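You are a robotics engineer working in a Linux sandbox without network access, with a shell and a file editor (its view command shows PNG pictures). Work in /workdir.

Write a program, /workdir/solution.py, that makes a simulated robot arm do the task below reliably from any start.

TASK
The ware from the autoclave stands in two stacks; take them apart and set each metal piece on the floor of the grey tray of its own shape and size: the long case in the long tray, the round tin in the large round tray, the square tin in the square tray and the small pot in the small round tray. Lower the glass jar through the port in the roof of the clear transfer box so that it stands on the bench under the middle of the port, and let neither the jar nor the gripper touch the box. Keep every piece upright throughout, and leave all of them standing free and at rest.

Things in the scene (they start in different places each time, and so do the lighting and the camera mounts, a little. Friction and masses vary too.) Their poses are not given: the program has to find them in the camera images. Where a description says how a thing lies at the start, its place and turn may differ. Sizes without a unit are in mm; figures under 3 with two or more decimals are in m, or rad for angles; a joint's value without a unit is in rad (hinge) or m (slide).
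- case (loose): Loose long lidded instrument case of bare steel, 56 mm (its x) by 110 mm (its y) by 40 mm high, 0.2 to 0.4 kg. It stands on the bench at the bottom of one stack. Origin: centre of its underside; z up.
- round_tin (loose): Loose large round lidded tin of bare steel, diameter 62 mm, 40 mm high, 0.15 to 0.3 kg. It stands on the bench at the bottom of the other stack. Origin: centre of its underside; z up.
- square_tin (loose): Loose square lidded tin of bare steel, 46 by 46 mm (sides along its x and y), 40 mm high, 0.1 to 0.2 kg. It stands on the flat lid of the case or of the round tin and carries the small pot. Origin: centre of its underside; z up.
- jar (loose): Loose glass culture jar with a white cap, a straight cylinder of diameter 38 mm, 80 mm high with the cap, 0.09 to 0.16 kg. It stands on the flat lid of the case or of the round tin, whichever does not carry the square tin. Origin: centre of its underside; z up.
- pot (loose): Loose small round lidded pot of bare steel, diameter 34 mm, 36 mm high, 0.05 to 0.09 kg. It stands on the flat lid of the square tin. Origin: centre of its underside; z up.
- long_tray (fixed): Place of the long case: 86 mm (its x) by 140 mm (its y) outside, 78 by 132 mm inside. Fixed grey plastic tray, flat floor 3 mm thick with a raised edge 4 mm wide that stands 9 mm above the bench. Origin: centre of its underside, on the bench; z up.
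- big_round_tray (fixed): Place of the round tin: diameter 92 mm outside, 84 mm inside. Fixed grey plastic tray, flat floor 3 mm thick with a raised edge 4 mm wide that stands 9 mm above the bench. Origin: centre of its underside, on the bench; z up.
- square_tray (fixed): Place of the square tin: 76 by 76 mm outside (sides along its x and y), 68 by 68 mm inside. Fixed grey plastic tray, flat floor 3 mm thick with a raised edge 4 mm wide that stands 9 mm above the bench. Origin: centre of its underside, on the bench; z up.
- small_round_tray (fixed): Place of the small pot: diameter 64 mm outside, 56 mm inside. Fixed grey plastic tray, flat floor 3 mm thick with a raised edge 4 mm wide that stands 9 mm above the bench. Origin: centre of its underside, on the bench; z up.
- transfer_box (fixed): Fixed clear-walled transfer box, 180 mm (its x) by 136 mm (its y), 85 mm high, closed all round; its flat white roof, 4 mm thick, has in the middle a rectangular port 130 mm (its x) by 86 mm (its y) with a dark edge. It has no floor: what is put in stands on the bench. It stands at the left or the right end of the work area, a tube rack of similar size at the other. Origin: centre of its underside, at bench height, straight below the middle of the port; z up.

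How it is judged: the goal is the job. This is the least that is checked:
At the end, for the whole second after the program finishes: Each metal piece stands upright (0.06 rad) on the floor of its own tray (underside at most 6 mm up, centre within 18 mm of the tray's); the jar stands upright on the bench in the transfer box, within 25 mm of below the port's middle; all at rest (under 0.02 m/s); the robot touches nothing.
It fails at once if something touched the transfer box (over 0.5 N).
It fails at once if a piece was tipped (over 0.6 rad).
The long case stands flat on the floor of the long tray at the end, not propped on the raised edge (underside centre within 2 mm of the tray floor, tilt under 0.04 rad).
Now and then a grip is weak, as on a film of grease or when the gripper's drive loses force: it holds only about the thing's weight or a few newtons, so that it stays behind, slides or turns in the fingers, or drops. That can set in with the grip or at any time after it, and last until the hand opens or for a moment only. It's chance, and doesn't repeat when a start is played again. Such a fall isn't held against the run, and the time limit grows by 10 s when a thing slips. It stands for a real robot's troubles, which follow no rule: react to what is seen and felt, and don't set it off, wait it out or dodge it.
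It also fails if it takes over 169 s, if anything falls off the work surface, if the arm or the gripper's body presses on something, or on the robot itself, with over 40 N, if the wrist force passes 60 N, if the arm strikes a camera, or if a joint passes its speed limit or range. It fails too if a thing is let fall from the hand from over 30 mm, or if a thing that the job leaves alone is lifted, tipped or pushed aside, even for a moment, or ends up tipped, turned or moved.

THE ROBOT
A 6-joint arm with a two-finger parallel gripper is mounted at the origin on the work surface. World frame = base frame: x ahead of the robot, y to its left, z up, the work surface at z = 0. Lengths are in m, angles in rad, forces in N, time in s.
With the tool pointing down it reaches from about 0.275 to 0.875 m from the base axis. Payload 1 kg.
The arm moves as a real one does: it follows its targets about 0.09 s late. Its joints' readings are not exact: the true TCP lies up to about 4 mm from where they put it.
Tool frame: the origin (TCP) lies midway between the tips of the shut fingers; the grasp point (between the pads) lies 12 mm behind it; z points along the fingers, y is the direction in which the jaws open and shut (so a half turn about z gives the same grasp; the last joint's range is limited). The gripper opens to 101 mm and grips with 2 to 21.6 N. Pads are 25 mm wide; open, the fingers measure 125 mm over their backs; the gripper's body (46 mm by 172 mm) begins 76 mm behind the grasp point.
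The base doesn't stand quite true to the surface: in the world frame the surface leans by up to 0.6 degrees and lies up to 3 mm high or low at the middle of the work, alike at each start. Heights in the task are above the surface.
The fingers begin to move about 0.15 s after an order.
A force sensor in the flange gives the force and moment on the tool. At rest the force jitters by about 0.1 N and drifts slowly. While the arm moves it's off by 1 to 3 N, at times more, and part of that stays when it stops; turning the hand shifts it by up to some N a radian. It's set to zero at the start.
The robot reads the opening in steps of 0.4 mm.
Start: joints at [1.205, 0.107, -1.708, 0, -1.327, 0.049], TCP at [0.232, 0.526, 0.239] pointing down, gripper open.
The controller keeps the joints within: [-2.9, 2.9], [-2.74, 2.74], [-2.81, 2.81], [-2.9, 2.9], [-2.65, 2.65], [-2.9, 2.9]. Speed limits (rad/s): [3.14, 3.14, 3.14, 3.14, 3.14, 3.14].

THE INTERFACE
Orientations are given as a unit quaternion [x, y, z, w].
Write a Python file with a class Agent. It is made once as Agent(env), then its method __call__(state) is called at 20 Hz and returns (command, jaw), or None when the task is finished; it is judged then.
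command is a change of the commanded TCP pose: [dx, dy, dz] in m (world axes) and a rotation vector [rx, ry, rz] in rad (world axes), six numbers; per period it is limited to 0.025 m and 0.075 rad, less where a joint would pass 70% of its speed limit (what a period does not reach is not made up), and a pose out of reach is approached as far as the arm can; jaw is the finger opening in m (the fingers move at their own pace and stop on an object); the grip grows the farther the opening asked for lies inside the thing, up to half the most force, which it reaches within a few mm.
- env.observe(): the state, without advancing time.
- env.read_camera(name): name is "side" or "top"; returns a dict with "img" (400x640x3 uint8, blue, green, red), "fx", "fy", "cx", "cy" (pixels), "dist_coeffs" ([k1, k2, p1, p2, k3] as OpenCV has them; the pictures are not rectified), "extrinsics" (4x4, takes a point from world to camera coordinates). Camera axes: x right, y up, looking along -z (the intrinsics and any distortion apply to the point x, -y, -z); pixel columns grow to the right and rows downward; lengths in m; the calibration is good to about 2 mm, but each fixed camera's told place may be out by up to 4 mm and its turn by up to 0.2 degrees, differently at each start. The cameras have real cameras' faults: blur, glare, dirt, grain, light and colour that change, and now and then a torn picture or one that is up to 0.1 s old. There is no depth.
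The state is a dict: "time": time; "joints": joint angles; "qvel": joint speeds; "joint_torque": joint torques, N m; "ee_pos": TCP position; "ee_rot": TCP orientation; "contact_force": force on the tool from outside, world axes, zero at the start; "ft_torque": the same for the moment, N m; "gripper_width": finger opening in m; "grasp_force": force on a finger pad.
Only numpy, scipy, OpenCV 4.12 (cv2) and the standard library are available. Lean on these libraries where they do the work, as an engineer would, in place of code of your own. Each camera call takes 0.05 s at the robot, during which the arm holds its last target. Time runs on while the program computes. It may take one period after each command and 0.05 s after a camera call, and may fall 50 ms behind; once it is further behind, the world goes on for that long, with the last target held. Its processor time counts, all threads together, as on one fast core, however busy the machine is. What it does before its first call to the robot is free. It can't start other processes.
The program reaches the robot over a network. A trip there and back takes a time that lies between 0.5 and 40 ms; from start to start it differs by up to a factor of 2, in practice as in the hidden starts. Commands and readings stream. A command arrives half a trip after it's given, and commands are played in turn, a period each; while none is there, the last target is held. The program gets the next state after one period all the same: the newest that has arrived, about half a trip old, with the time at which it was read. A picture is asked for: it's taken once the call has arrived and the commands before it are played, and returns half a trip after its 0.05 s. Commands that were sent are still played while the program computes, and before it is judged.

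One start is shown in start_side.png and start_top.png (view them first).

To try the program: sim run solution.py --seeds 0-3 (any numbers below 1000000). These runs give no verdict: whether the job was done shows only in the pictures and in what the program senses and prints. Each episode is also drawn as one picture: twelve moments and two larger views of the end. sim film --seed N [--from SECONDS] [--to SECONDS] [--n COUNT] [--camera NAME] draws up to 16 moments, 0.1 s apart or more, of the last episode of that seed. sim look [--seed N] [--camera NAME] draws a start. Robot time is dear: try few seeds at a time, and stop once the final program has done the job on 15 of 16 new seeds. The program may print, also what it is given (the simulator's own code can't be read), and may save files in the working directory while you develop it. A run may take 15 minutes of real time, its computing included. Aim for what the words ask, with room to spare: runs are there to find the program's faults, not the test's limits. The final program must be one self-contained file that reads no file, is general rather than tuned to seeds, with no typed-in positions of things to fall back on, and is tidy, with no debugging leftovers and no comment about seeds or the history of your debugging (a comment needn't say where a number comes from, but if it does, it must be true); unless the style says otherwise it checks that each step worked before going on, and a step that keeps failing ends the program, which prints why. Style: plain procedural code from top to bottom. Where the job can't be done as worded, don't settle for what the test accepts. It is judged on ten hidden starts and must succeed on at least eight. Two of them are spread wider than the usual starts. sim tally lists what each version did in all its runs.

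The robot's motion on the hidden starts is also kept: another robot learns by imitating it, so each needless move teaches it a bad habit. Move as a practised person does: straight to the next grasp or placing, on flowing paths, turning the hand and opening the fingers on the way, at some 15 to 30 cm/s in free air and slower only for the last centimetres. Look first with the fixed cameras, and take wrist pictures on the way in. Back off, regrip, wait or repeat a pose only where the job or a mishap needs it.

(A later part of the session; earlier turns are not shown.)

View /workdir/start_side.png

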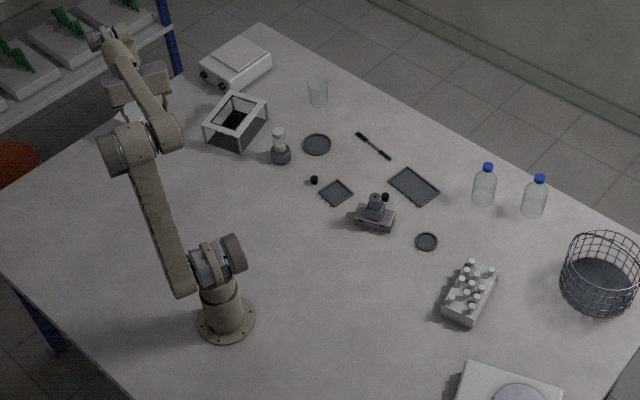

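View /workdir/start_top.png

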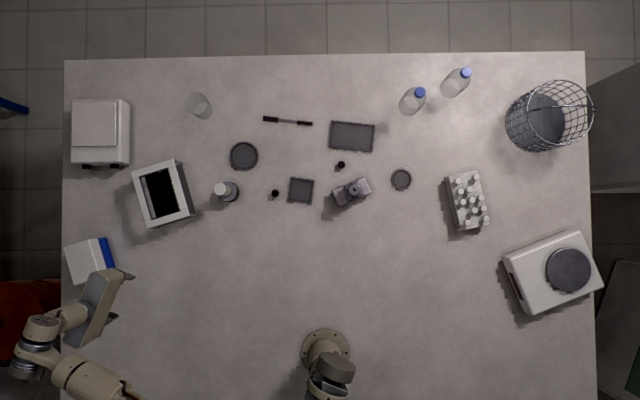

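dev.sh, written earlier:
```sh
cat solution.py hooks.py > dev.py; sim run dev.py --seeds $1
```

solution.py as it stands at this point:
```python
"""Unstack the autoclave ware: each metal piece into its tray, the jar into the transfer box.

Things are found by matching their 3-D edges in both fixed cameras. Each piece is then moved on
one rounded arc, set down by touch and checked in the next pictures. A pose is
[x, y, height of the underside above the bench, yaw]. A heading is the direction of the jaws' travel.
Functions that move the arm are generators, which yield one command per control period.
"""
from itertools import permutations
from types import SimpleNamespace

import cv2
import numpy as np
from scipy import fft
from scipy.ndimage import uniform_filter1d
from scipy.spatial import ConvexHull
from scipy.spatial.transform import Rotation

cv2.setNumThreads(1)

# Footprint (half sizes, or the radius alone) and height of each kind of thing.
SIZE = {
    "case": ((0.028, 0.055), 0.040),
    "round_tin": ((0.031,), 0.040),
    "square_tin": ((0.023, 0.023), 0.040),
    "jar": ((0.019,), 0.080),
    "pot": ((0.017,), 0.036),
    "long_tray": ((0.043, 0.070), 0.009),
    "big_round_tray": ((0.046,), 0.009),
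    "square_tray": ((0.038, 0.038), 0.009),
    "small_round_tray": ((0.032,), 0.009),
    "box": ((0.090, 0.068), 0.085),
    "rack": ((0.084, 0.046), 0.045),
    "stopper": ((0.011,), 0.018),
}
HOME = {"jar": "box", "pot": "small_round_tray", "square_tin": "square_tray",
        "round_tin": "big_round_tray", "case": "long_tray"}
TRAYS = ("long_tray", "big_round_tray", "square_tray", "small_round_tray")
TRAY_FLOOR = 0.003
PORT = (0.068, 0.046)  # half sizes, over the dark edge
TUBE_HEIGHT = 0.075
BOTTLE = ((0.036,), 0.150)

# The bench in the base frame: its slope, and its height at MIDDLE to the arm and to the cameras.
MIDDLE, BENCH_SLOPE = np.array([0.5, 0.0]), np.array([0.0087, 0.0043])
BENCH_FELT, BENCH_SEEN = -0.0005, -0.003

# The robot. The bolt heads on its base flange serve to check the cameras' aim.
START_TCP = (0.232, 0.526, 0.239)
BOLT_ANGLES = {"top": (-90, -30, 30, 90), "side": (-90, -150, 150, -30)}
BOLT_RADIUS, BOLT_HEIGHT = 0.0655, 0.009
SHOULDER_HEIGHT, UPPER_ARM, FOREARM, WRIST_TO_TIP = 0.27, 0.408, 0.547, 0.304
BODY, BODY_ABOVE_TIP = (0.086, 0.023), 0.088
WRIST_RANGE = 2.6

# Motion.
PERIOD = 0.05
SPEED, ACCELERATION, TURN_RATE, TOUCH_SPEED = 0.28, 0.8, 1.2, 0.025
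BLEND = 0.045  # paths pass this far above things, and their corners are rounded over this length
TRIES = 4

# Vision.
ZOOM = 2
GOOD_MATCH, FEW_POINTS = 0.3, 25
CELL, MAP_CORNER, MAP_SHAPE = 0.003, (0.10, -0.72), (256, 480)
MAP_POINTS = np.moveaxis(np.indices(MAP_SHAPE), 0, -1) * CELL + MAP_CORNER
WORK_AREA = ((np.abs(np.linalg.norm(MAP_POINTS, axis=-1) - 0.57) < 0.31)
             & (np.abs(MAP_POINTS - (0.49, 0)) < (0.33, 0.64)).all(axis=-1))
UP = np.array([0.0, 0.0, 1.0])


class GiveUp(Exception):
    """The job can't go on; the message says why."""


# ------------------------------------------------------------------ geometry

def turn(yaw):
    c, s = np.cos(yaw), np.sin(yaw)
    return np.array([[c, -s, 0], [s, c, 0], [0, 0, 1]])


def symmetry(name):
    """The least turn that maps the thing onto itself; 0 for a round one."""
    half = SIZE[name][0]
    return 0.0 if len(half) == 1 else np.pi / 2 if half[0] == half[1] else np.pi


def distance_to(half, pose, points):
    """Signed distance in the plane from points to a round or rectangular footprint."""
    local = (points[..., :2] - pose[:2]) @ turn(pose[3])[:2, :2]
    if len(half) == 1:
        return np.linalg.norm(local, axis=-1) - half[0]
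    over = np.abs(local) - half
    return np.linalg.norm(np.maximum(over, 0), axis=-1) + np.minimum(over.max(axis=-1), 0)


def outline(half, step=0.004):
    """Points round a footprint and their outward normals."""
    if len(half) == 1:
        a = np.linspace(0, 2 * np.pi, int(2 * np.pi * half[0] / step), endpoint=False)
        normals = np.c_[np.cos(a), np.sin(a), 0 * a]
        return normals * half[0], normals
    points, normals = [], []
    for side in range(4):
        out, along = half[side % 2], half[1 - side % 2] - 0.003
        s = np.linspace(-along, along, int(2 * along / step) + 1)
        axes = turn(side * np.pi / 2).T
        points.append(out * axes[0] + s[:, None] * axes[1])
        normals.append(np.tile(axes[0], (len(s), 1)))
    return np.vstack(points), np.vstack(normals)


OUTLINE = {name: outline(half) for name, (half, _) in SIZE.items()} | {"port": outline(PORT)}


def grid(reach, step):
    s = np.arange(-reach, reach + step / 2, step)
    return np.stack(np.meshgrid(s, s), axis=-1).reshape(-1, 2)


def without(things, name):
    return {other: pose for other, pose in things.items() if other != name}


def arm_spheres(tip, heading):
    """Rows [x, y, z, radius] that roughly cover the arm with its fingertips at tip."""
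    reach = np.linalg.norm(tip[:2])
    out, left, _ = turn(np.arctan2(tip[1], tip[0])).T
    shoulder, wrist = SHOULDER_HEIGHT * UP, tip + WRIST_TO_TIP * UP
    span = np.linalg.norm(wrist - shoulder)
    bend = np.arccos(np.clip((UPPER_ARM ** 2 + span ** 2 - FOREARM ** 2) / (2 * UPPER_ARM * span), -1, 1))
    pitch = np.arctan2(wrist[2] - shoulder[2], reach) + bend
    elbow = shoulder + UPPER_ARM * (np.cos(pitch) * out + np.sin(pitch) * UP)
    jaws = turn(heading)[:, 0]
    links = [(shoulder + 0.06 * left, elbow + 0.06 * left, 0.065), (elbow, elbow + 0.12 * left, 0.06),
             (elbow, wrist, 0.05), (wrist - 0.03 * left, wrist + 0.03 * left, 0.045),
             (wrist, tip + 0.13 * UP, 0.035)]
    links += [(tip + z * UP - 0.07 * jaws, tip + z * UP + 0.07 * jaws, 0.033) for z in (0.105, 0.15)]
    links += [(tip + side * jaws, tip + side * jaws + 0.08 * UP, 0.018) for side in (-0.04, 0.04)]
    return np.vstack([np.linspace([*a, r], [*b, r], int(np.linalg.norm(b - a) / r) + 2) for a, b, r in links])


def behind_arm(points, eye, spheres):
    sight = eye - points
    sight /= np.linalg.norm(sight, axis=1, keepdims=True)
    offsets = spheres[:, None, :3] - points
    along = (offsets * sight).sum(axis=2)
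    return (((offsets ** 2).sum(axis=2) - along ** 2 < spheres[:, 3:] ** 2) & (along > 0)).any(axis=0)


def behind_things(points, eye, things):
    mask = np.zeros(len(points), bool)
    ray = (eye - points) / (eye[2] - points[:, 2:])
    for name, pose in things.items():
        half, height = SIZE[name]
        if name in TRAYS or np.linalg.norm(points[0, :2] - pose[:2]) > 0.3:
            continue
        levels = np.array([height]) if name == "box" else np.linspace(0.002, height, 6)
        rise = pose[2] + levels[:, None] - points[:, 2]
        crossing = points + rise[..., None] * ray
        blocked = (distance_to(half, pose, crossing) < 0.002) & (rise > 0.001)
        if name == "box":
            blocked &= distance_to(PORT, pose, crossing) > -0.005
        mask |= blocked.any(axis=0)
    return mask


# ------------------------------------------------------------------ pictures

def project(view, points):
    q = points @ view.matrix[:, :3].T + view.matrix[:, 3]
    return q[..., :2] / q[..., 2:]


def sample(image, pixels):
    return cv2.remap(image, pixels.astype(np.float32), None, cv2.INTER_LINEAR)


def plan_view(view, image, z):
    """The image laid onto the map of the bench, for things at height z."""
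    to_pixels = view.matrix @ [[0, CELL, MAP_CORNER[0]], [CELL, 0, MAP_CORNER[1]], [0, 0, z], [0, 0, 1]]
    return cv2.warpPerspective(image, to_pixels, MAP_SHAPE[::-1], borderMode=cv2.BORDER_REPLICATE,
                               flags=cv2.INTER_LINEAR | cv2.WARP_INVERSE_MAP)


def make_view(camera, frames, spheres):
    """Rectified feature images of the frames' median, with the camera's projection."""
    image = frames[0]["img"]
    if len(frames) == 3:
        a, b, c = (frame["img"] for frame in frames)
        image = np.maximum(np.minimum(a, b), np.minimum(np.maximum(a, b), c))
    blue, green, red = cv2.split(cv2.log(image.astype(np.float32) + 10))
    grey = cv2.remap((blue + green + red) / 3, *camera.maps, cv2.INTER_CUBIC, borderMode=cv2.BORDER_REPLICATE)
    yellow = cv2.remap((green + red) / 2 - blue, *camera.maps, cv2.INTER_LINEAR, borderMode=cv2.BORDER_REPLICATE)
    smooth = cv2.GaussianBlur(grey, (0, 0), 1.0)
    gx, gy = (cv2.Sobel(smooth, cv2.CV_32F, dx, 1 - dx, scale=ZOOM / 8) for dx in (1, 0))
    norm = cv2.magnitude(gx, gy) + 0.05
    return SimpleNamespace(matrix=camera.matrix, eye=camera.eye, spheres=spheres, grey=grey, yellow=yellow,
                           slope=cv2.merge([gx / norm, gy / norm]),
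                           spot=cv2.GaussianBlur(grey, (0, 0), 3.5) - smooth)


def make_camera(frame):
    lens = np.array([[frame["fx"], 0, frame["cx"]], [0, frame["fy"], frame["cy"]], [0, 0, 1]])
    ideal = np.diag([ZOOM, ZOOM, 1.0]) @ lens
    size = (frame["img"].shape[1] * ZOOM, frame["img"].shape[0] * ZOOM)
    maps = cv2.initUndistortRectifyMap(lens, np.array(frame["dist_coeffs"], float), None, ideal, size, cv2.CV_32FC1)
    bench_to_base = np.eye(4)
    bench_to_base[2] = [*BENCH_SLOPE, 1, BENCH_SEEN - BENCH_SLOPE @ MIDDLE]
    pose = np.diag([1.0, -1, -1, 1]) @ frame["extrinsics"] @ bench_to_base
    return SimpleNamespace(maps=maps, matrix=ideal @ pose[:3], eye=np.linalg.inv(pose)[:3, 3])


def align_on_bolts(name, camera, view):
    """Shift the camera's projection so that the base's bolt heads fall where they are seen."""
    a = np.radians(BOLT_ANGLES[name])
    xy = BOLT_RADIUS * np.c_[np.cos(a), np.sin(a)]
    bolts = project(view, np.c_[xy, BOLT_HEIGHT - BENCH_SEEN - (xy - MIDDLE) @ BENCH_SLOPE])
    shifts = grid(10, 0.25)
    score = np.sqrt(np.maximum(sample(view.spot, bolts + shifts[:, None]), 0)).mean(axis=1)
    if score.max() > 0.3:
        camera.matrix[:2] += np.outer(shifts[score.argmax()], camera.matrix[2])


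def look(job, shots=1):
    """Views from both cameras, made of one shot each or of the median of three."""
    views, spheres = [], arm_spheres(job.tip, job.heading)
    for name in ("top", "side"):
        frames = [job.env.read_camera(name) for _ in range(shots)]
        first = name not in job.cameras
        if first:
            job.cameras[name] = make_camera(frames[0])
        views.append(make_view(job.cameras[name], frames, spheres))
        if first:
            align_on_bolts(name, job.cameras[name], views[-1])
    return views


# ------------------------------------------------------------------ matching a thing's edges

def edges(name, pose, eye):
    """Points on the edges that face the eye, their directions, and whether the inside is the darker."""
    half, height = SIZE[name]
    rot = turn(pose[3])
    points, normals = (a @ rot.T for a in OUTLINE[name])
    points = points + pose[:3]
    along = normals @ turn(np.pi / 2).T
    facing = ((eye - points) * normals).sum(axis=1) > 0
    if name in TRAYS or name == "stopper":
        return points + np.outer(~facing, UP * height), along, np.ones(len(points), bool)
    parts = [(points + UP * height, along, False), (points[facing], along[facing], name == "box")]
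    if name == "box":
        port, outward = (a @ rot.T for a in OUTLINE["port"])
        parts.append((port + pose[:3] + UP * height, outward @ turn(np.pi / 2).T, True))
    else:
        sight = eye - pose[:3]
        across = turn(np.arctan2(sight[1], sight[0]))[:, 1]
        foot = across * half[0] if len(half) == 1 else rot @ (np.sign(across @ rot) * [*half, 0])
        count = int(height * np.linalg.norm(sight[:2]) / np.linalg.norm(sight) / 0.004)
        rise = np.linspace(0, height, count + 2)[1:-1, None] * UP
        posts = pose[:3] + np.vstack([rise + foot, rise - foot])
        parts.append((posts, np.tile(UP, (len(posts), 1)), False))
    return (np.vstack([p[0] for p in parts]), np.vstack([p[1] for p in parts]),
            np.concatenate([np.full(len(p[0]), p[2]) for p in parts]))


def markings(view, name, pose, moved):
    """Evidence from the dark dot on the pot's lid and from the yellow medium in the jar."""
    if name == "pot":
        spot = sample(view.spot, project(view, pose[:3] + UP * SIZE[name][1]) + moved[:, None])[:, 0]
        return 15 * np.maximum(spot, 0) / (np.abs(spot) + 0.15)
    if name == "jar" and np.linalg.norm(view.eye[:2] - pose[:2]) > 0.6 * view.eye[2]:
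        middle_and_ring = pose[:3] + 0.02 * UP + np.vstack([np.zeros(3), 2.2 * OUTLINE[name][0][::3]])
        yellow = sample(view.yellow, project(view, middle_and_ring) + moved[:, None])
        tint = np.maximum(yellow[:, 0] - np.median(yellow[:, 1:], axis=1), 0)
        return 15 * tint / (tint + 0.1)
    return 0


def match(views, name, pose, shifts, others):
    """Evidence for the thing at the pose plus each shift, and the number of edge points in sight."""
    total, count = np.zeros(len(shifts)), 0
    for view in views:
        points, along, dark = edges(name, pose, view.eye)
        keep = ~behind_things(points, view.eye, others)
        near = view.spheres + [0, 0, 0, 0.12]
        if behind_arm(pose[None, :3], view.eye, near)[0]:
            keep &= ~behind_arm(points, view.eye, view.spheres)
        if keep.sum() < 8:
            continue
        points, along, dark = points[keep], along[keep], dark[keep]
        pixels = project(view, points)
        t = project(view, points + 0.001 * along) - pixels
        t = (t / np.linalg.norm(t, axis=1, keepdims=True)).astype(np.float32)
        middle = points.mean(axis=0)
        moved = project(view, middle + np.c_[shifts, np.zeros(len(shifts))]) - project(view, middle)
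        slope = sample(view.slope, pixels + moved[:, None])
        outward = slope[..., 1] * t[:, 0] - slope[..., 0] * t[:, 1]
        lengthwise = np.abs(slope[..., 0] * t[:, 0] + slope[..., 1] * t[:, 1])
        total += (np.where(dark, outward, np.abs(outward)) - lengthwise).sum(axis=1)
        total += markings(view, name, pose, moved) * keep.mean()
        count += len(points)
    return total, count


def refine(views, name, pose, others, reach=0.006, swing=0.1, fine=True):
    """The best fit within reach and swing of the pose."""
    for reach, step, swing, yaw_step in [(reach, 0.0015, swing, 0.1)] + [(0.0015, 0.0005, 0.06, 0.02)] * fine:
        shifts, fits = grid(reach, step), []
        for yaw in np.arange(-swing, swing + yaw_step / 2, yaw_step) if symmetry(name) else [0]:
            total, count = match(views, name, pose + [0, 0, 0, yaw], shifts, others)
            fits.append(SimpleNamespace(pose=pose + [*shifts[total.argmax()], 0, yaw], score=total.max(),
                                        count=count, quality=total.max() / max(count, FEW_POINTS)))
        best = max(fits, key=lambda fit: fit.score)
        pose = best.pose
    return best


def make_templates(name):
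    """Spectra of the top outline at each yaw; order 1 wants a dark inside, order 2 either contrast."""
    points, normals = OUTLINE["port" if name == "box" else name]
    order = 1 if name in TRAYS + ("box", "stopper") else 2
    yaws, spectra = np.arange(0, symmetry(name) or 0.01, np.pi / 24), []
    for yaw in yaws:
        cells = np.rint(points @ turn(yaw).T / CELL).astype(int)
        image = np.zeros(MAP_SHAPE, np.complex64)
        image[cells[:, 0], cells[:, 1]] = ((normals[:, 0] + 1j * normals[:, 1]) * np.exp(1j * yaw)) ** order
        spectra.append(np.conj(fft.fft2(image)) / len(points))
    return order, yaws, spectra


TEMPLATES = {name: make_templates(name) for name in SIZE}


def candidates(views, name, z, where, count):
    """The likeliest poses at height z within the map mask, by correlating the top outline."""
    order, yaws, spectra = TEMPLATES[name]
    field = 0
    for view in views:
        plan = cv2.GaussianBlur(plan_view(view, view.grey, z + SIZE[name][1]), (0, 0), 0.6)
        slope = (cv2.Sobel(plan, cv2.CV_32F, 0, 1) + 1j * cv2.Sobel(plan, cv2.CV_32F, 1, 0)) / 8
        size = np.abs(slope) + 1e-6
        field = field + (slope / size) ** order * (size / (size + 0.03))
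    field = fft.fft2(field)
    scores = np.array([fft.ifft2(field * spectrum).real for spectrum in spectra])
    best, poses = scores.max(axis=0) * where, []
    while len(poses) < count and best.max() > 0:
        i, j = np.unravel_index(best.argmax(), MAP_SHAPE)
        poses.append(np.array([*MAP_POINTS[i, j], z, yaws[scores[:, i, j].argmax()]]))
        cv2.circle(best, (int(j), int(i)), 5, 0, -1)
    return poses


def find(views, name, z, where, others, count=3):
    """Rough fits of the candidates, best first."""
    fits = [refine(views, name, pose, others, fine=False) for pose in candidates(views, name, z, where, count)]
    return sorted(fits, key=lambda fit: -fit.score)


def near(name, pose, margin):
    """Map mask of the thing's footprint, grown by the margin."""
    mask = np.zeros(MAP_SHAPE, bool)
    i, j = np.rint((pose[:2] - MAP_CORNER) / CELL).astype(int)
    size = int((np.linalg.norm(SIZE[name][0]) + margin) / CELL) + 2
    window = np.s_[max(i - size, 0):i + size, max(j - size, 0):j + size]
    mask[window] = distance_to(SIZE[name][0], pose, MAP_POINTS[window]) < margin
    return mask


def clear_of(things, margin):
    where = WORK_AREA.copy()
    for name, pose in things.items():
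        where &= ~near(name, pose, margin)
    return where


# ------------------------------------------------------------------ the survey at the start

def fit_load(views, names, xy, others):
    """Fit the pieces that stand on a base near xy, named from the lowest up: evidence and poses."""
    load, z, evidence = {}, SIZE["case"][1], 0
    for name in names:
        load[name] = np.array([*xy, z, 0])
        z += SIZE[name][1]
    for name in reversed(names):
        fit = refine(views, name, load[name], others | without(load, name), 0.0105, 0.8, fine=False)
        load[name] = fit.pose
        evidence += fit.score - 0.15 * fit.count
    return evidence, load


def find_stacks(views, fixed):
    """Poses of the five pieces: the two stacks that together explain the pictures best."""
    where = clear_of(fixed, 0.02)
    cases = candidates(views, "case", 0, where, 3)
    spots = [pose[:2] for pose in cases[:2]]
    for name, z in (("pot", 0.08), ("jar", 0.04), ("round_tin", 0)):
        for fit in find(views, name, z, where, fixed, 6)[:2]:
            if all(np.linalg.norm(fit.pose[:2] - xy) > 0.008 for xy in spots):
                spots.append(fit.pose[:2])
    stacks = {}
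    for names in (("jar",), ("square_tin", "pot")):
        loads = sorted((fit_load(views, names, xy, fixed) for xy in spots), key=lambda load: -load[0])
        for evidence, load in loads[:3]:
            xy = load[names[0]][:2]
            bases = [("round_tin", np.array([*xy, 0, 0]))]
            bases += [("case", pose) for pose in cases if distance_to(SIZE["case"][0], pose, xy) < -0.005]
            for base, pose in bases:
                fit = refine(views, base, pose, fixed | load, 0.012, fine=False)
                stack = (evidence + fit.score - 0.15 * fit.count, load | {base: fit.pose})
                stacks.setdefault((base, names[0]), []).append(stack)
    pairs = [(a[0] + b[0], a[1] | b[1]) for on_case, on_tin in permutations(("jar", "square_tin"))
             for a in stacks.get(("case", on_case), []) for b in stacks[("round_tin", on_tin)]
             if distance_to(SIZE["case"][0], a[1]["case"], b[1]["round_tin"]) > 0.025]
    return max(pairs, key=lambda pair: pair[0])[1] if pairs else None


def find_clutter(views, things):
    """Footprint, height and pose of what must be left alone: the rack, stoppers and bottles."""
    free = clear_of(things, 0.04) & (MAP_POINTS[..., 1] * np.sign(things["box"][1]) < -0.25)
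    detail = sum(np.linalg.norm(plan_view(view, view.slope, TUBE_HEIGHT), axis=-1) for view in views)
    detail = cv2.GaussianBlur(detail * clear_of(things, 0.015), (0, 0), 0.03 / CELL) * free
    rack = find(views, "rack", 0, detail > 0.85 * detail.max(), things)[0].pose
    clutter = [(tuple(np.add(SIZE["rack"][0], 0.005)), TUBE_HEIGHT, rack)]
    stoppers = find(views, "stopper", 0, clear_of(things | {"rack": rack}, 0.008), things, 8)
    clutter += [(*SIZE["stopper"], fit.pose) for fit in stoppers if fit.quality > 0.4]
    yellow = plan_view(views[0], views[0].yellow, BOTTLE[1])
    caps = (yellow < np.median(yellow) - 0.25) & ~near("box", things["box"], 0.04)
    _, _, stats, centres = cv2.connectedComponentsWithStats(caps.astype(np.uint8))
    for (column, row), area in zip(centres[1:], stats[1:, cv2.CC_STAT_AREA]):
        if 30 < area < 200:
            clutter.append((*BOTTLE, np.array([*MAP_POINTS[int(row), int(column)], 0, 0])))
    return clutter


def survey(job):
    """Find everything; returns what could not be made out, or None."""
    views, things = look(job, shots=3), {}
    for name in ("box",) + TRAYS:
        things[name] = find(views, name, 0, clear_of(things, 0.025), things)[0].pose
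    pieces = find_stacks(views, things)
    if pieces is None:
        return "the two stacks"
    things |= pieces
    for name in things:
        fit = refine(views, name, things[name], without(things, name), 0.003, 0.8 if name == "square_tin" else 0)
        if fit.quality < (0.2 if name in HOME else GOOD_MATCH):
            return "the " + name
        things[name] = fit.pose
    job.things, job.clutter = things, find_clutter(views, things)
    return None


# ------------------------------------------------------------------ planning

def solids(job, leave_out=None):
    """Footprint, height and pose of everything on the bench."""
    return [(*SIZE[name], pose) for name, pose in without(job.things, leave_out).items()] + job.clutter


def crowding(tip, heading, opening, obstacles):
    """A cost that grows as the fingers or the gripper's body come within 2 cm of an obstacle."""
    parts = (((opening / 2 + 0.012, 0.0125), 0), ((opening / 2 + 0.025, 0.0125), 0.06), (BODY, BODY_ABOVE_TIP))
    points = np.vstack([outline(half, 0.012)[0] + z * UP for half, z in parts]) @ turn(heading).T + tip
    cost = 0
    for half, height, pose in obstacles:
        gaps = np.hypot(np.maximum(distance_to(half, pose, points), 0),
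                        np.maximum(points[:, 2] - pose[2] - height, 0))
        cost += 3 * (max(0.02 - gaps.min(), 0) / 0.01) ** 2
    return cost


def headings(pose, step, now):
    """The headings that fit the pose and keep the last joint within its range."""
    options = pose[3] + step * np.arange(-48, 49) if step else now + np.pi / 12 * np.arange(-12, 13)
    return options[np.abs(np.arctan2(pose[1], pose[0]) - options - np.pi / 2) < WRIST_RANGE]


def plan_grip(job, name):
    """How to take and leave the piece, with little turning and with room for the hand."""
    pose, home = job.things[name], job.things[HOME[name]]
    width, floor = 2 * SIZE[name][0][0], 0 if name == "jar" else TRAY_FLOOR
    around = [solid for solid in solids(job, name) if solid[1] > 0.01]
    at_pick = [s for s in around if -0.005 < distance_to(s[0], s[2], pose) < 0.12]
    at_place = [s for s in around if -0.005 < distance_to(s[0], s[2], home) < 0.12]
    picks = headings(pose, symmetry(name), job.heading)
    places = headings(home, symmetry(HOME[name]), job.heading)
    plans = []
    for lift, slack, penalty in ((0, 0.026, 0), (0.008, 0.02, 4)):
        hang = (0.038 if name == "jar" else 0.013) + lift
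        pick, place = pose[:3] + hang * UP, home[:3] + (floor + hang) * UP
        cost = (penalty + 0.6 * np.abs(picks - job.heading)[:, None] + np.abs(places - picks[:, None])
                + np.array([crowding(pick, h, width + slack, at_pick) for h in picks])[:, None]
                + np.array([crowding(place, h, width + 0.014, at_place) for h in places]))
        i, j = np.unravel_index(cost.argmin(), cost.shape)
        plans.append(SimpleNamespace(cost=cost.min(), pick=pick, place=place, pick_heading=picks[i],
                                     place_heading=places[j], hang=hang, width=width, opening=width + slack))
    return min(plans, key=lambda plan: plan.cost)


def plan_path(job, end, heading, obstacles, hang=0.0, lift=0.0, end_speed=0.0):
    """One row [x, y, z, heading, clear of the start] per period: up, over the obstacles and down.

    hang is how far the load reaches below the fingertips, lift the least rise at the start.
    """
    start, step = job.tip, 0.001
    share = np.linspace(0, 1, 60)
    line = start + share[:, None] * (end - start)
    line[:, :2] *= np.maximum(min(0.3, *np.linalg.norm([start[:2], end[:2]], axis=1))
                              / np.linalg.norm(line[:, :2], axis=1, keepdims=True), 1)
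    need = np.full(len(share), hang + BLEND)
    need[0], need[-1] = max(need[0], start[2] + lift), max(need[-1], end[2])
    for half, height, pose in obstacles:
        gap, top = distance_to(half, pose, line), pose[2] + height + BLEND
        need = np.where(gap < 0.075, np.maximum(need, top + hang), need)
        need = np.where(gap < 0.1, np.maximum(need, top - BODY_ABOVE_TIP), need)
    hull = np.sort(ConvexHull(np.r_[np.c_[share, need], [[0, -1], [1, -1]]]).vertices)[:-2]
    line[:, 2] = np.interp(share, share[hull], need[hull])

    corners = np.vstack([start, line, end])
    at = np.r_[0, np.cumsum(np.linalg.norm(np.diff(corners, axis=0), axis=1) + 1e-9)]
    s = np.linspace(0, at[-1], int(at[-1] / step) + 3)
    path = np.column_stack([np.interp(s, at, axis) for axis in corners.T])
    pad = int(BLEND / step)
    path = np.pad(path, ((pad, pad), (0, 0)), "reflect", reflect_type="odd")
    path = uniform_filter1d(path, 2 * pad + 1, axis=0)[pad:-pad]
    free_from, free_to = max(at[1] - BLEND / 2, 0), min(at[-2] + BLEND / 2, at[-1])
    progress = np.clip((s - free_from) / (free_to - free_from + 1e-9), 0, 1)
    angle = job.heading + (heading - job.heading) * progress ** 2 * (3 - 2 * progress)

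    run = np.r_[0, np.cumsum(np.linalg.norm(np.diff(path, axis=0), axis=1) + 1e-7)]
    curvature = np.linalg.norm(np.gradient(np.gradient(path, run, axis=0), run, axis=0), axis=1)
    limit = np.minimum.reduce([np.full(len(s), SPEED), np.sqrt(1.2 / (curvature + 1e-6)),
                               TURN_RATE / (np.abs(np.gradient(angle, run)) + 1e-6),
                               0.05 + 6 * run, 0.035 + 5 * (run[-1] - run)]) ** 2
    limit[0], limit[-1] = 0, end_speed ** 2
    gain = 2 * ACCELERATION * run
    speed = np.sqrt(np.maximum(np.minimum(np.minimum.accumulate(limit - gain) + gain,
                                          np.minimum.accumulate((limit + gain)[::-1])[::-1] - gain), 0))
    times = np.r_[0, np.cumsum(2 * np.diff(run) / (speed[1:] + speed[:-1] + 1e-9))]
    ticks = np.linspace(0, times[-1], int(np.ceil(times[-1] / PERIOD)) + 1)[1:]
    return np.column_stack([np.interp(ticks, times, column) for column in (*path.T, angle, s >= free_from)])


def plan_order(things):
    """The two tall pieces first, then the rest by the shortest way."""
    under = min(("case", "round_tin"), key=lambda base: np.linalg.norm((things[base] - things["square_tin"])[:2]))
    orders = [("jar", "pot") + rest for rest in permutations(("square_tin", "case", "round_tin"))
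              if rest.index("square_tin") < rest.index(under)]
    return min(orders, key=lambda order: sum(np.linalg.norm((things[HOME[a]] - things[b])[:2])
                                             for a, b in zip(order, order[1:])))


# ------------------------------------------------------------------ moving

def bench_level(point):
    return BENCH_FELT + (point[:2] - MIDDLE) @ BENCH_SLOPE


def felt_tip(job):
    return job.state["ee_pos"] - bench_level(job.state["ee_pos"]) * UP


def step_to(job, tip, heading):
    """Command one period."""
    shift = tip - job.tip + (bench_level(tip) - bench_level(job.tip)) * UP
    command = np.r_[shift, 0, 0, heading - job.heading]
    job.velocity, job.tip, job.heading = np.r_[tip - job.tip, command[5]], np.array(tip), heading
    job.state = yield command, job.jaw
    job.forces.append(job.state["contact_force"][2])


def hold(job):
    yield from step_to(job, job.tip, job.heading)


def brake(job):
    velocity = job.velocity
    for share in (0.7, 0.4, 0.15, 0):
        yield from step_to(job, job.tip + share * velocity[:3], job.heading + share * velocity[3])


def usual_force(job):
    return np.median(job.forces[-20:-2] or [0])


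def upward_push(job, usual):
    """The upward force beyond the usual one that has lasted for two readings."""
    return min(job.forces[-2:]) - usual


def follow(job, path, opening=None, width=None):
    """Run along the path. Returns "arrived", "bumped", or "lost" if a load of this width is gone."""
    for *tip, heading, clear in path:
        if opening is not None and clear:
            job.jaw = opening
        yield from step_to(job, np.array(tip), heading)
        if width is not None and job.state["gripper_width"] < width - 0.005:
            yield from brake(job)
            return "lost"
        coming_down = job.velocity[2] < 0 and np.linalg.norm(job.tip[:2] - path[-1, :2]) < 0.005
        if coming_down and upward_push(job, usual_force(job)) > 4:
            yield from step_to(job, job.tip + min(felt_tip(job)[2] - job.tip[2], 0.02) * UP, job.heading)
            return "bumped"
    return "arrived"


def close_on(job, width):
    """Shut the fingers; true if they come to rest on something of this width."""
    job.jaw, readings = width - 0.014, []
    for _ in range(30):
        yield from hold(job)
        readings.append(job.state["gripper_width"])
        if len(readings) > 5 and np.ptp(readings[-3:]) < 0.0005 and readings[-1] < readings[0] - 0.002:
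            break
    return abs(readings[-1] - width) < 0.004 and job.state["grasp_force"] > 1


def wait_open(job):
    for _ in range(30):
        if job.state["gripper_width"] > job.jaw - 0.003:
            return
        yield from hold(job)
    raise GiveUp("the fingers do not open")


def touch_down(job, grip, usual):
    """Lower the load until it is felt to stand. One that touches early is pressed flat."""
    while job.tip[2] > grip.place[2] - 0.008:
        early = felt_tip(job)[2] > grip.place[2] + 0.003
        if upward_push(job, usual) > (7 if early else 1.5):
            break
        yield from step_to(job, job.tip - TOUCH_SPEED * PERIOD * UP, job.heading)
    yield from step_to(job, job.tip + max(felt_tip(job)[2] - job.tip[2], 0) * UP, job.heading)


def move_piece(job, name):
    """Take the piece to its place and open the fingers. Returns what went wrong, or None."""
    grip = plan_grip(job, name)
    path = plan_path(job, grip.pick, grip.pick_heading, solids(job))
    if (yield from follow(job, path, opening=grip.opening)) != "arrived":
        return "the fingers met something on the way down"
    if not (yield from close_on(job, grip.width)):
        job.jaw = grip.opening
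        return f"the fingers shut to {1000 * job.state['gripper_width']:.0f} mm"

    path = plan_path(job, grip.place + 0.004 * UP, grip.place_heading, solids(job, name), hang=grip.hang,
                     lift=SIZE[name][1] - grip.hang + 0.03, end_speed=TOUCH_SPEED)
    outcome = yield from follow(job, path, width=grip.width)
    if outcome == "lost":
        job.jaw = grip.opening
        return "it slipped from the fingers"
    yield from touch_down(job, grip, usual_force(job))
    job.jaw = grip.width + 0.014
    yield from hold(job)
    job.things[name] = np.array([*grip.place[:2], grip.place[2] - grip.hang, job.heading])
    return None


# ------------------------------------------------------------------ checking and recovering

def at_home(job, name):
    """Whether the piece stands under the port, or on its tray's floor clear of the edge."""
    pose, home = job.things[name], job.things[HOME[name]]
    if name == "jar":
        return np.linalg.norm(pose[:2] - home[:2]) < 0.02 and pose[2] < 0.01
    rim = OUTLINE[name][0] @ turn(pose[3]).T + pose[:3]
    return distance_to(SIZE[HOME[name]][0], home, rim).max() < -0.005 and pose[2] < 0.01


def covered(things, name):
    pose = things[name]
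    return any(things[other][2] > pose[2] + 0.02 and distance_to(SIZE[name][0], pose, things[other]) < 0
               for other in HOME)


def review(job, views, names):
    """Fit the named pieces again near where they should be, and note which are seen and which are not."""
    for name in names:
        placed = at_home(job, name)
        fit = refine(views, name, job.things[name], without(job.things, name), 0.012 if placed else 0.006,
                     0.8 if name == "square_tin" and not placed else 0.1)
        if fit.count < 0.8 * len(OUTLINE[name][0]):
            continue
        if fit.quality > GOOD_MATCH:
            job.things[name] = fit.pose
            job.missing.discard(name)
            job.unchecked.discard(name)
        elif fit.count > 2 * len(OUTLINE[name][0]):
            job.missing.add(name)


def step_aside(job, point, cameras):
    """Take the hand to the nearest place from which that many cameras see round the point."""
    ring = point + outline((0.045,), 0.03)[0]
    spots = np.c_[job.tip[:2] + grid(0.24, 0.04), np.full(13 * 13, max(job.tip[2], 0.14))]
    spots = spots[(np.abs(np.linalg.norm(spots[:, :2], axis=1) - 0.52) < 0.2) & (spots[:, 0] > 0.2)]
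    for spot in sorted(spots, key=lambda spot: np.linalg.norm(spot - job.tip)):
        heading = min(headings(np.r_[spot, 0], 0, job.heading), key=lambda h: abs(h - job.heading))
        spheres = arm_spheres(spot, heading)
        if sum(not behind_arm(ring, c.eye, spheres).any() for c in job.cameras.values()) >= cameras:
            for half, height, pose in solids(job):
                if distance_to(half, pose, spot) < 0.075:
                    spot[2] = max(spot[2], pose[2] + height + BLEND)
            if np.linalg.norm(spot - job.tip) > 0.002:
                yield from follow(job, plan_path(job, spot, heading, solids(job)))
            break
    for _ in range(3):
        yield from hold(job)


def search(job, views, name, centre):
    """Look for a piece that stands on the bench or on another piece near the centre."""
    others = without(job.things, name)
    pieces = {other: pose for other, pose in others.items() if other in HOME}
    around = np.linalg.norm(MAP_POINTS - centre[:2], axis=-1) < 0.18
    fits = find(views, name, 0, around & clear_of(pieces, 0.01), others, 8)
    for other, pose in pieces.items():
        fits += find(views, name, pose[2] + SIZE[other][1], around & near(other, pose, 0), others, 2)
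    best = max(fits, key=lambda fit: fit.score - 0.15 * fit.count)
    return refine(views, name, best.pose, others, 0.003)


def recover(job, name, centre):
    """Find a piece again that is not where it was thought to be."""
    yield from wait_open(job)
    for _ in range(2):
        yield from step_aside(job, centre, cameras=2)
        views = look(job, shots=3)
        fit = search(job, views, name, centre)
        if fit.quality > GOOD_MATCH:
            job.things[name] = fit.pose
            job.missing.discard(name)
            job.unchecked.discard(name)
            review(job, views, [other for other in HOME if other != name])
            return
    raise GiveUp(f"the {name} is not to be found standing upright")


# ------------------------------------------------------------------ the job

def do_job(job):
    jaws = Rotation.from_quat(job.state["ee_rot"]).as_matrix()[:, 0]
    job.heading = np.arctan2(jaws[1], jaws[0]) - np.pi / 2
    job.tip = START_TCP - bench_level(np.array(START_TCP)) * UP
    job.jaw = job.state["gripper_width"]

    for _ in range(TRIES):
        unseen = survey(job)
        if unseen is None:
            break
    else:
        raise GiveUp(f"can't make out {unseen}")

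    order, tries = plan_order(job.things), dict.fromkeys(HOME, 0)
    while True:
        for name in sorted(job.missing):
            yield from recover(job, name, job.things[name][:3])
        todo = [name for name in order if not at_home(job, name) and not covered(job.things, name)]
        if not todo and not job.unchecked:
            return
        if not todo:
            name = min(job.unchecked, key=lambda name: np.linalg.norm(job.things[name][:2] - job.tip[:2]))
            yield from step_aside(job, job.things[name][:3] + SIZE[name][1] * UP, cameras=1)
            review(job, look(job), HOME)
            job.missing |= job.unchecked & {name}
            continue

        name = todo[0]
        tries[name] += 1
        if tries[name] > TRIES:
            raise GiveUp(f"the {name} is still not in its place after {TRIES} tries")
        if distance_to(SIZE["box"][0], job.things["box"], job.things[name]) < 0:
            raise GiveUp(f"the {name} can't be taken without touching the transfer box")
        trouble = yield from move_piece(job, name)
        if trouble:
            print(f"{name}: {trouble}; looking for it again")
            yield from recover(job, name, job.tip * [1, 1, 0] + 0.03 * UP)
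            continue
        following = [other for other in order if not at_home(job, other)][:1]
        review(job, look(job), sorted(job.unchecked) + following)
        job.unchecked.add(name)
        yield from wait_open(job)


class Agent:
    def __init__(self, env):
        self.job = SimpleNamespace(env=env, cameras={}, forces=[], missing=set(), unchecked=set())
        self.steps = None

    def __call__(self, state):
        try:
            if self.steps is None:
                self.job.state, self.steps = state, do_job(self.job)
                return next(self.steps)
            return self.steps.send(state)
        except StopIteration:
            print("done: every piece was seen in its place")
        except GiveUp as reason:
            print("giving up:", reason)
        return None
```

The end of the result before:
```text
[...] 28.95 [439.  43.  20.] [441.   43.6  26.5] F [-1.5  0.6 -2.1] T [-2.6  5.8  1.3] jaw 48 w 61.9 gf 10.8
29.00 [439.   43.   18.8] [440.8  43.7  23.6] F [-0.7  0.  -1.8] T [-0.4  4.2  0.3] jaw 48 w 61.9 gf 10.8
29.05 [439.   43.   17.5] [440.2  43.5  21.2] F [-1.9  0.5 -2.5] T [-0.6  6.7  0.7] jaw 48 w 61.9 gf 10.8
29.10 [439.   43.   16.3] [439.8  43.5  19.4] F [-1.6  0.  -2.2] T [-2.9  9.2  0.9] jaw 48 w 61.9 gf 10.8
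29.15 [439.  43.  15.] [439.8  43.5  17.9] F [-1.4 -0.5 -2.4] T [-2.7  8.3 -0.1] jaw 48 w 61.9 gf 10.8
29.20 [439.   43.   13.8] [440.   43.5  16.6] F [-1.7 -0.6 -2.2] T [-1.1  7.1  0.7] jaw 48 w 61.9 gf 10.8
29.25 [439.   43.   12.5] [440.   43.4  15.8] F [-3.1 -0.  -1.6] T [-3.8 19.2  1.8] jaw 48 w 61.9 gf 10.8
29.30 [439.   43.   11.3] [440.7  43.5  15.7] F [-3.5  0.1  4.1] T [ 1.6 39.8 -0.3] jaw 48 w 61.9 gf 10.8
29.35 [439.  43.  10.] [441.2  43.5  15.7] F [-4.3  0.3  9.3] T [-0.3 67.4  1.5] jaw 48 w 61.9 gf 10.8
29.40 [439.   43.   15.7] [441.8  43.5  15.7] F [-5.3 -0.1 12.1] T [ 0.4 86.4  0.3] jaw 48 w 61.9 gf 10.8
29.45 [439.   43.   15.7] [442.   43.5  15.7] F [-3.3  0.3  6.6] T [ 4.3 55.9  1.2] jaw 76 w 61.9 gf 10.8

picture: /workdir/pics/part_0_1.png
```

```bash
cd /workdir; python3 - <<'E'
s=open('solution.py').read()
s=s.replace("0.05 + 6 * run, 0.035 + 5 * (run[-1] - run)]","0.025 + 4 * run, 0.025 + 5 * (run[-1] - run)]")
s=s.replace("0.28, 0.8, 1.2, 0.025","0.28, 0.8, 1.2, 0.014")
s=s.replace("grip.place + 0.004 * UP","grip.place + 0.001 * UP")
open('solution.py','w').write(s)
E
time bash dev.sh 2-7
```

```text
seed 2: ran (35.03 s, 0.47 s of it while the program computed)
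  peaks (forces smoothed over 0.04 s; joint_speed as a share of its limit): {'wrist_N': 4.43, 'joint_speed': 0.5}
  printed:
    4.82 grip 38: w 37.9 gf 10.8 [500.5 -64.   78. ] 0.63 [ 0.2  0.3 -0.1]
    8.77    down from 1.0 at 0.5 push 4.7 w 37.9 gf 10.8 place heading 0.65 cost 0.7
    8.82    see pot q0.68 n94 d[ 0. -1.  0.] 
    11.72 grip 34: w 33.8 gf 10.8 [438.  301.5  93. ] 0.65 [ 0.1  0.5 -0. ]
    14.93    down from 1.0 at -0.5 push 4.6 w 33.8 gf 10.8 place heading 0.65 cost 0.0
    14.97    see jar* q0.71 n75 d[-0.5  0.5  0. ]; round_tin q0.55 n155 d[0. 0. 0.] 
    17.43 grip 62: w 61.9 gf 10.8 [498.5 -63.5  13. ] 0.65 [ 0.4  0.4 -0.1]
    19.58    down from 1.0 at -0.0 push 4.6 w 61.9 gf 10.8 place heading 0.65 cost 0.0
    19.63    see pot* q0.80 n89 d[0.  1.5 0. ]; square_tin q0.46 n135 d[0.  0.  1.1] 
    22.89 grip 46: w 46.1 gf 10.8 [439. 304.  53.] -0.14 [0.2 0.5 0. ]
    25.19    down from 1.0 at -0.7 push 4.3 w 46.1 gf 10.8 place heading -0.15 cost 0.5
    25.24    see round_tin* q0.61 n141 d[0.5 0.  0. ]; case q0.44 n243 d[-0.5 -1.  -1.1] 
    28.45 grip 56: w 55.9 gf 10.8 [433.5 300.5  13. ] -1.59 [ 0.1  0.7 -0.1]
    31.85    down from 1.0 at -0.1 push 6.5 w 55.9 gf 10.8 place heading -3.07 cost 2.3
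    31.90    see square_tin* q0.64 n88 d[-2.  -1.  -2.3] 
    33.56    see jar* q0.69 n106 d[0.  0.5 0. ]; pot* q1.01 n40 d[ 0.5 -1.5  0. ]; square_tin* q0.73 n68 d[0.5 0.  1.1]; round_tin* q0.57 n135 d[ 0. -1.  0.]; case* q0.61 n226 d[-0.5 -3.  -1.1] 
    done: every piece was seen in its place
    logs/17997663.pkl
seed 3: ran (32.44 s, 0.44 s of it while the program computed)
  peaks (forces smoothed over 0.04 s; joint_speed as a share of its limit): {'wrist_N': 4.87, 'joint_speed': 0.54}
  printed:
    4.98 grip 38: w 37.9 gf 10.8 [585.5 -95.5  78. ] -0.15 [ 0.2  0.2 -0.1]
    7.88    down from 1.0 at 0.0 push 4.7 w 37.9 gf 10.8 place heading -0.13 cost 0.2
    7.93    see pot q0.71 n76 d[0.5 0.  0. ] 
    10.77 grip 34: w 33.8 gf 10.8 [ 502.  -131.5   93. ] -0.13 [ 0.1  0.2 -0.1]
    13.42    down from 1.0 at -0.2 push 5.8 w 33.8 gf 10.8 place heading -0.13 cost 0.0
    13.47    see jar* q0.87 n104 d[ 0.  -1.5  0. ]; square_tin q0.47 n146 d[ 2.  0. -8.] 
    16.70 grip 46: w 46.1 gf 10.8 [ 503.5 -130.    53. ] 0.38 [ 0.1  0.2 -0.1]
    18.75    down from 1.0 at -0.1 push 3.9 w 46.1 gf 10.8 place heading -0.11 cost 0.9
    18.80    see pot* q0.82 n91 d[0. 0. 0.]; case q0.63 n227 d[-0.5  0.   0. ] 
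    21.48 grip 56: w 55.9 gf 10.8 [ 495.5 -129.5   13. ] 0.56 [ 0.4  0.3 -0.1]
    23.93    down from 1.0 at 0.4 push 5.2 w 55.9 gf 10.8 place heading 0.22 cost 1.8
    23.98    see square_tin* q0.58 n144 d[-1.  -0.5 -1.1]; round_tin q0.58 n156 d[-2.5 -1.   0. ] 
    26.62 grip 62: w 61.9 gf 10.8 [585.  -94.5  13. ] 0.22 [ 0.5  0.3 -0. ]
    29.32    down from 1.0 at 0.1 push 5.3 w 61.9 gf 10.8 place heading 0.22 cost 0.0
    29.37    see case* q0.62 n256 d[ 2.  -1.5  1.1] 
    31.00    see jar* q0.88 n104 d[0. 0. 0.]; pot* q0.81 n81 d[0. 0. 0.]; square_tin* q0.60 n144 d[0.  0.  1.1]; round_tin* q0.65 n126 d[-0.5  1.   0. ]; case* q0.62 n256 d[0. 0. 0.] 
    done: every piece was seen in its place
    logs/17997845.pkl
seed 4: ran (34.96 s, 0.57 s of it while the program computed)
  peaks (forces smoothed over 0.04 s; joint_speed as a share of its limit): {'wrist_N': 5.38, 'joint_speed': 0.37}
  printed:
    4.55 grip 38: w 37.9 gf 10.8 [445.5  17.   78. ] 0.11 [ 0.3  0.3 -0.1]
    8.10    down from 1.0 at 0.1 push 4.8 w 37.9 gf 10.8 place heading 0.11 cost 0.3
    8.15    see pot q0.70 n81 d[-0.5  0.   0. ] 
    12.30 grip 34: w 33.8 gf 10.8 [632. 102.  93.] 0.11 [ 0.1 -0.  -0.1]
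    14.90    down from 1.0 at -0.1 push 6.9 w 33.8 gf 10.8 place heading 0.11 cost 0.0
    14.95    see jar* q0.88 n102 d[-1.5  1.5  0. ]; square_tin q0.47 n148 d[-4.  -3.5 -0. ] 
    18.10 grip 46: w 46.1 gf 10.8 [630.   99.5  53. ] -0.62 [0.2 0.4 0. ]
    20.75    down from 1.0 at -0.0 push 5.9 w 46.1 gf 10.8 place heading 0.06 cost 1.1
    20.80    see pot* q0.73 n93 d[-1.5 -0.5  0. ]; round_tin q0.57 n145 d[-1. -0.  0.] 
    23.75 grip 62: w 61.9 gf 10.8 [447.   16.5  13. ] 0.06 [0.8 0.3 0.2]
    26.05    down from 1.0 at 0.3 push 4.6 w 61.9 gf 10.8 place heading 0.06 cost 0.0
    26.10    see square_tin* q0.57 n146 d[-1.5  6.5  0. ]; case q0.54 n256 d[-0.5  1.   0. ] 
    28.90 grip 56: w 55.9 gf 10.8 [630.5 104.   13. ] 0.90 [0.4 0.3 0. ]
    31.75    down from 1.0 at 0.1 push 6.2 w 55.9 gf 10.8 place heading -0.06 cost 1.5
    31.80    see round_tin* q0.53 n159 d[-2.  2.  0.] 
    33.50    see jar* q0.89 n102 d[0. 0. 0.]; pot* q0.97 n42 d[ 1.5 -1.5  0. ]; square_tin* q0.52 n131 d[-1.5  0.5 -2.3]; round_tin* q0.62 n106 d[-0.5 -1.   0. ]; case* q0.58 n213 d[-1.  -4.5  1.1] 
    done: every piece was seen in its place
    logs/17999536.pkl
seed 5: ran (45.1 s, 0.62 s of it while the program computed)
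  peaks (forces smoothed over 0.04 s; joint_speed as a share of its limit): {'wrist_N': 5.14, 'joint_speed': 0.36}
  printed:
    4.97 grip 38: w 37.9 gf 10.8 [614. -62.  78.] -0.42 [ 0.2  0.3 -0.1]
    5.88    FOLLOW lost [600.1 -86.7 153.8] tick 18 of 57 min gf 0.0
    jar: it slipped from the fingers; looking for it again
    7.62    search jar [610. -61.  40.   0.] 0.46 118
    7.62    see pot q0.66 n91 d[2.  2.5 0. ]; square_tin q0.46 n124 d[ 0.  -0.5 -1.1]; round_tin q0.54 n141 d[ 0.5 -0.5  0. ]; case q0.47 n229 d[0. 0. 0.] 
    10.12 grip 38: w 37.9 gf 10.8 [610. -61.  78.] -0.41 [ 0.2  0.2 -0.1]
    13.37    down from 1.0 at 0.1 push 6.0 w 37.9 gf 10.8 place heading -0.39 cost 0.0
    13.42    see pot q0.77 n40 d[0.5 0.5 0. ] 
    17.38 grip 34: w 33.8 gf 10.8 [530. 115.  93.] -0.39 [ 0.1  0.3 -0.1]
    18.12    FOLLOW lost [520.6 128.7 141.9] tick 15 of 44 min gf 0.0
    pot: it slipped from the fingers; looking for it again
    19.82    search pot [527.  114.5  80.    0. ] 0.65 91
    19.82    see jar* q0.85 n96 d[1. 2. 0.]; square_tin q0.47 n127 d[ 0.  -0.5 -2.3]; round_tin q0.49 n154 d[0.  0.5 0. ]; case q0.48 n230 d[0.  0.5 0. ] 
    22.22 grip 34: w 33.8 gf 10.8 [527.  114.5  93. ] -0.39 [-0.   0.3 -0.2]
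    24.77    down from 1.0 at -0.1 push 6.4 w 33.8 gf 10.8 place heading -0.39 cost 0.0
    24.82    see square_tin q0.42 n146 d[-1.   1.5  1.1] 
    27.92 grip 46: w 46.1 gf 10.8 [528.  111.5  53. ] 0.04 [0.4 0.4 0.2]
    30.67    down from 1.0 at 0.1 push 6.7 w 46.1 gf 10.8 place heading -0.22 cost 0.5
    30.72    see pot* q0.91 n42 d[-2. -1.  0.]; round_tin q0.48 n137 d[-0.5 -0.5  0. ] 
    33.47 grip 62: w 61.9 gf 10.8 [617. -62.  13.] -0.22 [ 0.2  0.2 -0.1]
    36.22    down from 1.0 at 0.1 push 5.5 w 61.9 gf 10.8 place heading -0.22 cost 0.0
    36.27    see square_tin* q0.50 n146 d[0.5 1.5 2.3]; case q0.53 n254 d[ 0.  -1.5 -1.1] 
    39.42 grip 56: w 55.9 gf 10.8 [531.5 112.   13. ] -1.63 [ 0.2  0.6 -0. ]
    41.92    down from 1.0 at -0.1 push 9.7 w 55.9 gf 10.8 place heading -2.97 cost 9.6
    41.98    see round_tin* q0.66 n75 d[-2. -2.  0.] 
    43.63    see jar* q0.83 n96 d[0. 0. 0.]; pot* q0.71 n93 d[ 2. -1.  0.]; square_tin* q0.50 n106 d[ 0.5  0.  -1.1]; round_tin* q0.62 n86 d[0. 0. 0.]; case* q0.49 n181 d[ 0.  -2.5  0. ] 
    done: every piece was seen in its place
    logs/18031953.pkl
seed 6: ran (32.33 s, 0.55 s of it while the program computed)
  peaks (forces smoothed over 0.04 s; joint_speed as a share of its limit): {'wrist_N': 5.92, 'joint_speed': 0.31}
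  printed:
    5.38 grip 38: w 37.9 gf 10.8 [ 488.5 -231.5   78. ] 0.11 [ 0.2  0.1 -0.1]
    9.33    down from 1.0 at 0.1 push 5.5 w 37.9 gf 10.8 place heading 0.24 cost 0.4
    9.38    see pot q0.66 n91 d[0. 0. 0.] 
    13.12 grip 34: w 33.8 gf 10.8 [626.5 -28.5  93. ] 0.24 [-0.   0.4 -0.1]
    15.37    down from 1.0 at -0.3 push 5.7 w 33.8 gf 10.8 place heading 0.24 cost 0.0
    15.42    see jar* q0.81 n52 d[-1.5  3.   0. ]; case q0.32 n167 d[4.5 1.  0. ] 
    17.80 grip 56: w 56.2 gf 10.7 [ 492. -228.   13.] 0.08 [-0.3  0.  -0. ]
    19.70    down from 1.0 at -0.1 push 5.1 w 56.2 gf 10.7 place heading 0.15 cost 0.2
    19.75    see pot* q0.85 n90 d[1.5 0.  0. ]; square_tin q0.44 n92 d[-4.  -0.  -1.1] 
    22.33 grip 46: w 46.1 gf 10.7 [625.5 -26.   53. ] 0.06 [ 0.2  0.4 -0.1]
    24.33    down from 1.0 at -0.2 push 7.6 w 46.1 gf 10.7 place heading -0.04 cost 0.2
    24.38    see case* q0.60 n252 d[-0.5 -2.   0. ]; round_tin q0.51 n154 d[-2.5 -3.   0. ] 
    26.86 grip 62: w 61.9 gf 10.8 [622.  -28.5  13. ] -0.04 [0.5 0.4 0.1]
    29.21    down from 1.0 at 0.2 push 5.6 w 61.9 gf 10.8 place heading -0.04 cost 0.0
    29.26    see square_tin* q0.53 n144 d[ 0. -1.  0.] 
    30.89    see jar* q0.68 n95 d[ 1. -3.  0.]; pot* q0.85 n90 d[0. 0. 0.]; square_tin* q0.52 n144 d[0.  0.5 1.1]; round_tin* q0.48 n124 d[-1.5  0.5  0. ]; case* q0.59 n252 d[0. 0. 0.] 
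    done: every piece was seen in its place
    logs/18048236.pkl
seed 7: ran (30.72 s, 0.56 s of it while the program computed)
  peaks (forces smoothed over 0.04 s; joint_speed as a share of its limit): {'wrist_N': 3.83, 'joint_speed': 0.36}
  printed:
    4.06 grip 38: w 37.9 gf 10.8 [615. 293.  78.] -0.15 [ 0.   0.5 -0. ]
    8.16    down from 1.0 at -0.2 push 4.7 w 37.9 gf 10.8 place heading 0.04 cost 0.4
    8.21    see pot q0.66 n42 d[ 0.5 -1.   0. ] 
    11.34 grip 34: w 33.8 gf 10.8 [670.5 -93.5  93. ] 0.04 [-0.1 -0.1 -0.3]
    12.09    FOLLOW lost [653.  -91.  142.2] tick 15 of 38 min gf 0.0
    pot: it slipped from the fingers; looking for it again
    13.84    search pot [512.5 -53.    0.    0. ] 0.49 87
    13.84    see jar* q0.88 n99 d[ 0.5 -0.5  0. ]; square_tin q0.31 n148 d[-1.  -0.5 -1.1]; round_tin q0.41 n107 d[-0.5  0.   0. ]; case q0.52 n214 d[1.  0.  1.1] 
    16.64 grip 34: w 22.9 gf 10.8 [512.5 -53.   13. ] 0.04 [0.7 0.4 0.1]
    pot: the fingers shut to 23 mm; looking for it again
    18.64    search pot [538.5 128.5   0.    0. ] 0.51 90
    18.64    see jar* q0.85 n100 d[ 0.  -0.5  0. ]; square_tin q0.36 n88 d[ 1.5  1.5 -2.3]; round_tin q0.46 n83 d[2.5 0.  0. ]; case q0.56 n174 d[-1.5  2.5  0. ] 
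    21.58 grip 34: w 22.9 gf 10.8 [538.5 128.5  13. ] 0.30 [0.5 0.4 0.2]
    pot: the fingers shut to 23 mm; looking for it again
    23.58    search pot [526.5 125.5   0.    0. ] 0.53 90
    23.58    see jar* q0.85 n101 d[0. 0. 0.]; square_tin q0.35 n148 d[-1.5 -1.5  2.3]; round_tin q0.42 n106 d[-2.  -0.5  0. ]; case q0.47 n79 d[ 3.  -1.5  2.3] 
    27.01 grip 34: w 21.8 gf 10.8 [526.5 125.5  13. ] -1.53 [ 0.1  0.3 -0.1]
    pot: the fingers shut to 22 mm; looking for it again
    29.01    search pot [526.5 125.5   0.    0. ] 0.53 90
    29.01    see jar* q0.85 n101 d[0. 0. 0.]; square_tin q0.35 n148 d[ 0.  0. -0.]; round_tin q0.42 n106 d[-0.5  0.   0. ]; case q0.42 n96 d[-1.5 -1.  -4.6] 
    giving up: the pot is still not in its place after 4 tries
    logs/18058909.pkl
seed 2 drawn, picture: /workdir/pics/film_35_2.png
seed 3 drawn, picture: /workdir/pics/film_35_3.png
seed 4 drawn, picture: /workdir/pics/film_35_4.png
seed 5 drawn, picture: /workdir/pics/film_35_5.png
seed 6 drawn, picture: /workdir/pics/film_35_6.png
seed 7 drawn, picture: /workdir/pics/film_35_7.png
6 run

real	2m1.171s
user	0m0.041s
sys	0m0.021s
```

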